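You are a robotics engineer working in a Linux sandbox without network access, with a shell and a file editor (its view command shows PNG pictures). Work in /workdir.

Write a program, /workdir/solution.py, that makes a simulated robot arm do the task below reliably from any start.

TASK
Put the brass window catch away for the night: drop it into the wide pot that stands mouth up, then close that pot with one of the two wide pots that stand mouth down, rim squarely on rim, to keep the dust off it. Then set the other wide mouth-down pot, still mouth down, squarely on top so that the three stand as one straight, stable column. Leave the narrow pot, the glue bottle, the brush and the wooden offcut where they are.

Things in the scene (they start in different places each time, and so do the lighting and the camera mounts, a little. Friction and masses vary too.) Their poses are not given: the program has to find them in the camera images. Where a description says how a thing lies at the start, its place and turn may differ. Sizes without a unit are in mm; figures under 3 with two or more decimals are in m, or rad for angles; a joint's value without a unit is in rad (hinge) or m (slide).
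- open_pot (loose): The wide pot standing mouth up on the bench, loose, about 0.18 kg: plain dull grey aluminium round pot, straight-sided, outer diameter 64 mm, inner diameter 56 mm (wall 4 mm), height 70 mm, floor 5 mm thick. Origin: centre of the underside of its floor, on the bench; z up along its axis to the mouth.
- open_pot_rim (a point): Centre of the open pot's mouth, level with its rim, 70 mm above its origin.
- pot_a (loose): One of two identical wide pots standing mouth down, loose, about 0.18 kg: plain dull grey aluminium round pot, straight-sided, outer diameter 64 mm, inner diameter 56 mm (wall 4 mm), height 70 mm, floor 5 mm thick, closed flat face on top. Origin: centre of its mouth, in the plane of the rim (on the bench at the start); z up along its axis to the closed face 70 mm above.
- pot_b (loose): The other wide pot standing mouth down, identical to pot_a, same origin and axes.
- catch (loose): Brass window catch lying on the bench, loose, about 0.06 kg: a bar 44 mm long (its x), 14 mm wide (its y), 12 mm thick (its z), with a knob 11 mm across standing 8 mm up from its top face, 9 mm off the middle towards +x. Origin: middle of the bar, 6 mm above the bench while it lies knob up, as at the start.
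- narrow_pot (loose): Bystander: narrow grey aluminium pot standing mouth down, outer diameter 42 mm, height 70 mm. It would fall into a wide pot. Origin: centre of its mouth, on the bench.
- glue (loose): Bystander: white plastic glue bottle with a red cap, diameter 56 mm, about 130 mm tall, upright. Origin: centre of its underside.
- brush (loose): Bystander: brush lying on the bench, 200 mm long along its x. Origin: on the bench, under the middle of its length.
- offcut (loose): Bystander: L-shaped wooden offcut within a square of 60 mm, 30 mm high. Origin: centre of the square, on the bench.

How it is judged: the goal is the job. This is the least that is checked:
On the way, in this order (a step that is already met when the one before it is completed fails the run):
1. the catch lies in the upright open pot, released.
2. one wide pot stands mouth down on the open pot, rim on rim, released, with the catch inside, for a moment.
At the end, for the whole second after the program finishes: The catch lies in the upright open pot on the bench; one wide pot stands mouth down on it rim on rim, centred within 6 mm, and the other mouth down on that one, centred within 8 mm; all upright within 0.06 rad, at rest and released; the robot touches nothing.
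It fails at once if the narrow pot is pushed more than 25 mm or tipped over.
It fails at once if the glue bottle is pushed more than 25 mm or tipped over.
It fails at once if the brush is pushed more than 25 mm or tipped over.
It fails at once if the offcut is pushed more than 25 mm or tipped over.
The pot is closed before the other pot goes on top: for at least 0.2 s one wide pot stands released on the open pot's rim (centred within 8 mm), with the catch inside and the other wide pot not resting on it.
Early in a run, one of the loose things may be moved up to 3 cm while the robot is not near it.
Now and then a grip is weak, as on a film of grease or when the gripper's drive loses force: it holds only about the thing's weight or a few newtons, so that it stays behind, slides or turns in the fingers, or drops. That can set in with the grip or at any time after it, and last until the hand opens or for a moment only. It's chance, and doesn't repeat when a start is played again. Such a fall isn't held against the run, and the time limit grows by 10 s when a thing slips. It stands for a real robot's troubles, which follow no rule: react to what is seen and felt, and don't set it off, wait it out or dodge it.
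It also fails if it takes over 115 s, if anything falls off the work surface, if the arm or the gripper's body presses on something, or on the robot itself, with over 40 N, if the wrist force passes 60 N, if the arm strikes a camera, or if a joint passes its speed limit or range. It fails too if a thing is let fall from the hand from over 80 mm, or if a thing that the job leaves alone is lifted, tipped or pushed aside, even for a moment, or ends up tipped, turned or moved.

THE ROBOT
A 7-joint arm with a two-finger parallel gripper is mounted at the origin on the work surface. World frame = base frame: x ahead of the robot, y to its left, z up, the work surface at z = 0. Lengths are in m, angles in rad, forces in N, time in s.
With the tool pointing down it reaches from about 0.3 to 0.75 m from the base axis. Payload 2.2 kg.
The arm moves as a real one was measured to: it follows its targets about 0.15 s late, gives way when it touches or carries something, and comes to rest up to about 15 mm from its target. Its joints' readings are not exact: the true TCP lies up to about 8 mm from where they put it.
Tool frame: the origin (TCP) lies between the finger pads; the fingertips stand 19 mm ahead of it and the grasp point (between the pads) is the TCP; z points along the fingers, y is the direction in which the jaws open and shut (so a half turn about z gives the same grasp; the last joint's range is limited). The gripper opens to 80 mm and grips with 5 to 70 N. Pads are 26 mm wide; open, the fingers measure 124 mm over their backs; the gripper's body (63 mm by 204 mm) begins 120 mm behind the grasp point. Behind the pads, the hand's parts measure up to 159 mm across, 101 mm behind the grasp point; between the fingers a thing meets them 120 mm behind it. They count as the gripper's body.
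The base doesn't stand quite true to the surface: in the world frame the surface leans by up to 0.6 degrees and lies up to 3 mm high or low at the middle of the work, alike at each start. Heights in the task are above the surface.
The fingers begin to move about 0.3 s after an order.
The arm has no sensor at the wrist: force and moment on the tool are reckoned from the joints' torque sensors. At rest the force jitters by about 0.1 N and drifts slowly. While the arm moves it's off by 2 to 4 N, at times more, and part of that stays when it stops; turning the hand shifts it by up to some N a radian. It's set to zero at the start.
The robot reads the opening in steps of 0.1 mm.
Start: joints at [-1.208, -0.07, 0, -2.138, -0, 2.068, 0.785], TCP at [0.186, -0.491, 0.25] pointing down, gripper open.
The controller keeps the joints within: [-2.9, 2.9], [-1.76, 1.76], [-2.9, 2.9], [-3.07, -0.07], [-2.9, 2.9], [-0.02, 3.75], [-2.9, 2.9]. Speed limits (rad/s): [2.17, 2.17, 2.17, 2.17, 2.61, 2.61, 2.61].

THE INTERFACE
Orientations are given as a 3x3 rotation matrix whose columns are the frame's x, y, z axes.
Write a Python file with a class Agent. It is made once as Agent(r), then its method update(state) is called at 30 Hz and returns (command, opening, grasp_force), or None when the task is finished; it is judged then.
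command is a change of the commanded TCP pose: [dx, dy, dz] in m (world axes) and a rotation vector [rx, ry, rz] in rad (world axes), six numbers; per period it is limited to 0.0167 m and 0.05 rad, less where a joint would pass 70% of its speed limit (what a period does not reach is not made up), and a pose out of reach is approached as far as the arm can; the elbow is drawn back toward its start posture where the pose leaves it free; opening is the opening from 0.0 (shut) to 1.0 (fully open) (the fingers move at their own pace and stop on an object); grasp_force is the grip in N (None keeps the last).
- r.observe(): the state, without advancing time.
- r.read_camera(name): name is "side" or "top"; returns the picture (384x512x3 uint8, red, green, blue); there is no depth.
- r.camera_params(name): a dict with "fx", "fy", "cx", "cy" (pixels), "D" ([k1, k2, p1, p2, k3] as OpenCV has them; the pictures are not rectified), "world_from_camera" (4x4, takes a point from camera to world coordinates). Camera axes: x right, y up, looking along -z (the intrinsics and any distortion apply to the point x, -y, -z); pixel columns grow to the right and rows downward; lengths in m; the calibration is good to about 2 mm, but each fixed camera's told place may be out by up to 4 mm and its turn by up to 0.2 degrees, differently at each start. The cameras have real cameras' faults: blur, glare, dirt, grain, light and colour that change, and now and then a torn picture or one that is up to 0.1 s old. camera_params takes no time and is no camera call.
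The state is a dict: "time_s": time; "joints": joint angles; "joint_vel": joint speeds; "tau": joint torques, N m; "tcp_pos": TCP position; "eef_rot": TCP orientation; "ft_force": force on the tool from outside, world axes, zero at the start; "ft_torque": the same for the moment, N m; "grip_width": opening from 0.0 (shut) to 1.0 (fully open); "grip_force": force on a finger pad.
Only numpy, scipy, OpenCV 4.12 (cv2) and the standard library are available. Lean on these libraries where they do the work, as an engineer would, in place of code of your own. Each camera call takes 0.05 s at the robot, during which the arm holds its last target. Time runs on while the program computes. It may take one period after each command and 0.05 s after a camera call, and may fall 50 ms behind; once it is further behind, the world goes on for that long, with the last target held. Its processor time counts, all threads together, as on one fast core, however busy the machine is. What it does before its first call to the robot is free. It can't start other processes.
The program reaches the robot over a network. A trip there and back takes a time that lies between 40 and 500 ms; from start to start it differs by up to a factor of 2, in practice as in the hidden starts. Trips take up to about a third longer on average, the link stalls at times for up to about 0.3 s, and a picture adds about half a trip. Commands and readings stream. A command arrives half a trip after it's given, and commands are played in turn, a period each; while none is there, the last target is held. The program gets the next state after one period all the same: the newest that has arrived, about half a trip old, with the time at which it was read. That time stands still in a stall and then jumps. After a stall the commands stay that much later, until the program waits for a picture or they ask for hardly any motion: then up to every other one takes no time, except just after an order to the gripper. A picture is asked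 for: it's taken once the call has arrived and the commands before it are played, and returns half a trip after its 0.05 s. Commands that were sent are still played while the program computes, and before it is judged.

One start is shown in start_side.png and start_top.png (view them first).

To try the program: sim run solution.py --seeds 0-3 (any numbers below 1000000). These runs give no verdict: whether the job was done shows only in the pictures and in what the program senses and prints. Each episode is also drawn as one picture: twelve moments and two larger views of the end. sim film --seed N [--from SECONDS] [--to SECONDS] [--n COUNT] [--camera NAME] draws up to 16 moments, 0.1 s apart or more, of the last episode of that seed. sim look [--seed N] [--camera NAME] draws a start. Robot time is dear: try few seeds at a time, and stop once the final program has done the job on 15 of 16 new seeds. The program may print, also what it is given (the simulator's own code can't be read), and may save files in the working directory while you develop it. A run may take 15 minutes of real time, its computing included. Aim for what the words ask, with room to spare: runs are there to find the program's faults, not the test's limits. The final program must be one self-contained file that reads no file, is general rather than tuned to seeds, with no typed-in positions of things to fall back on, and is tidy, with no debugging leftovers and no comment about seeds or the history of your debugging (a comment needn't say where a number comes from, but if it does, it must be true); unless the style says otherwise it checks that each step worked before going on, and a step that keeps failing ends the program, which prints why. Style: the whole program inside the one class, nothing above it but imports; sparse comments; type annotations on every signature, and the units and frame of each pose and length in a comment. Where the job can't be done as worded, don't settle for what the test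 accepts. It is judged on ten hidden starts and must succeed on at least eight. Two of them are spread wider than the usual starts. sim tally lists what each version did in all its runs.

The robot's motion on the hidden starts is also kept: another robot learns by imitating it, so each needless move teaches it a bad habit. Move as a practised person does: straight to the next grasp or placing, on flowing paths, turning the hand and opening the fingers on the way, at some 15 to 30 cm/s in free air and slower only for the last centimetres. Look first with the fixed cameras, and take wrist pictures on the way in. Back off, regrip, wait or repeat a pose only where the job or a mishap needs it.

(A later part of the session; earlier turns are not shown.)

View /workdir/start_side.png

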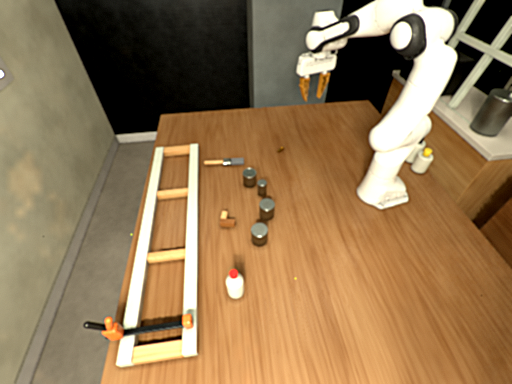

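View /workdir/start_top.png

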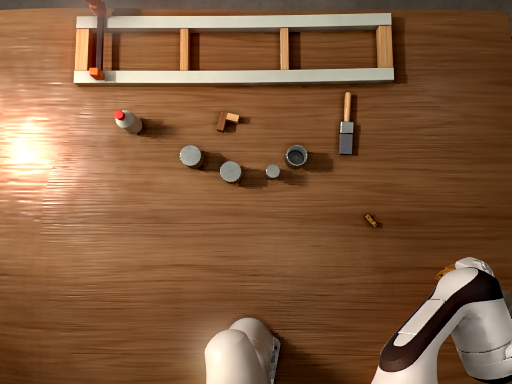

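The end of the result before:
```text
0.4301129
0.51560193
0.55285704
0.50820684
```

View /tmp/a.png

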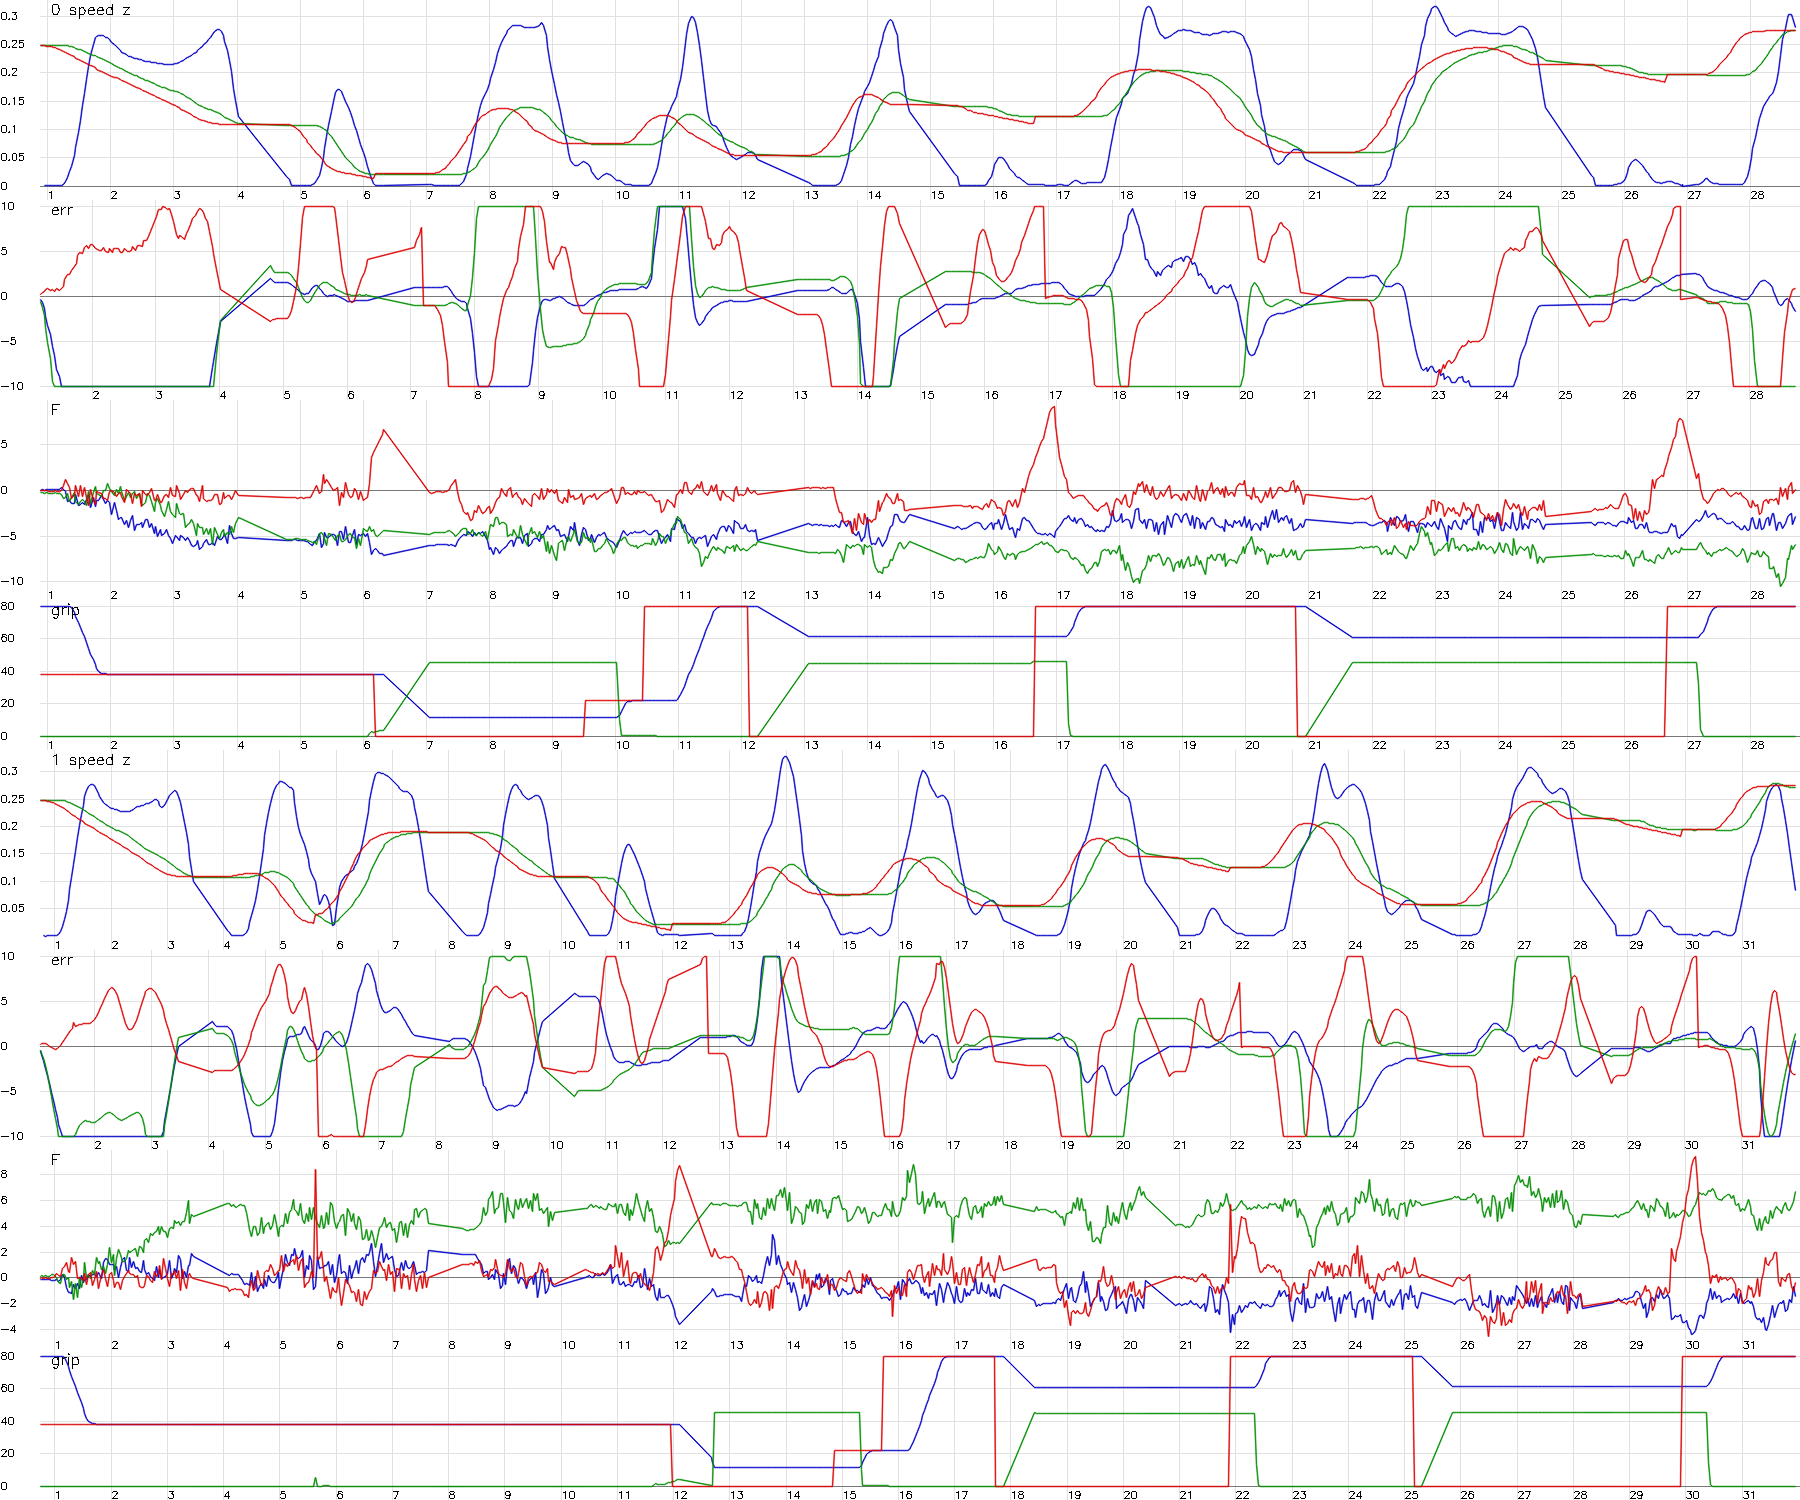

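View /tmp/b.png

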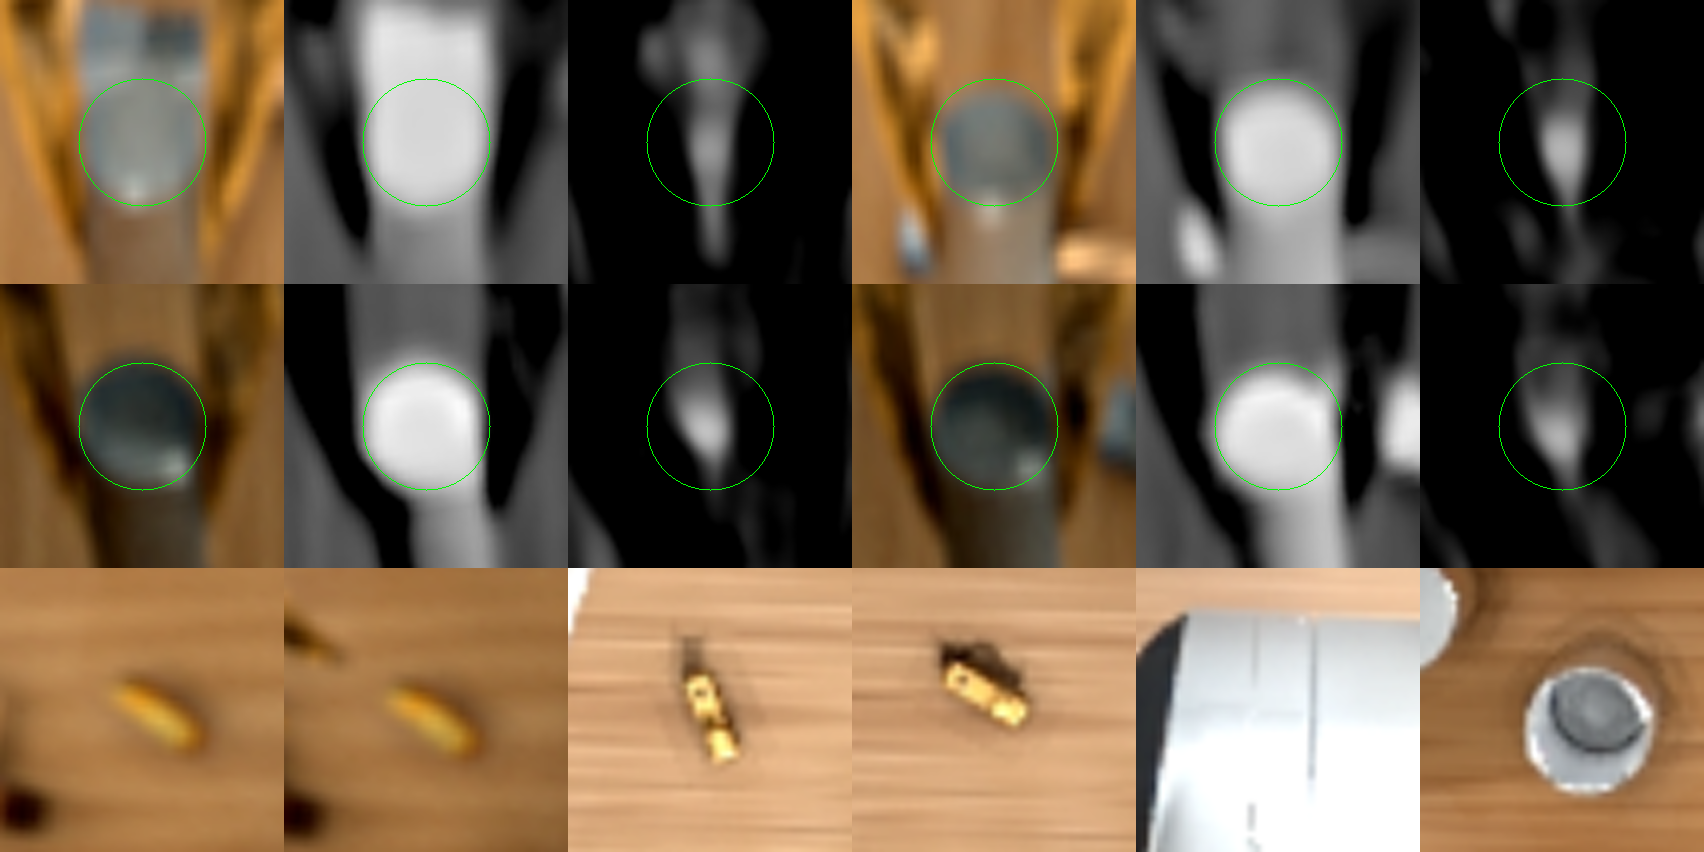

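```bash
cd /workdir; sim film --seed 1 --from 3.6 --to 6.0 --n 9 --camera side | tee /tmp/o; f=$(grep -o '/workdir.*png' /tmp/o); python3 -c "
import cv2,numpy as np
a=cv2.imread('$f');print(a.shape);cv2.imwrite('/tmp/a.png',cv2.resize(a,None,fx=1.5,fy=1.5,interpolation=2))"
```

View /tmp/a.png

```text
picture: /workdir/pics/part_0_1.png
(900, 1200, 3)
```

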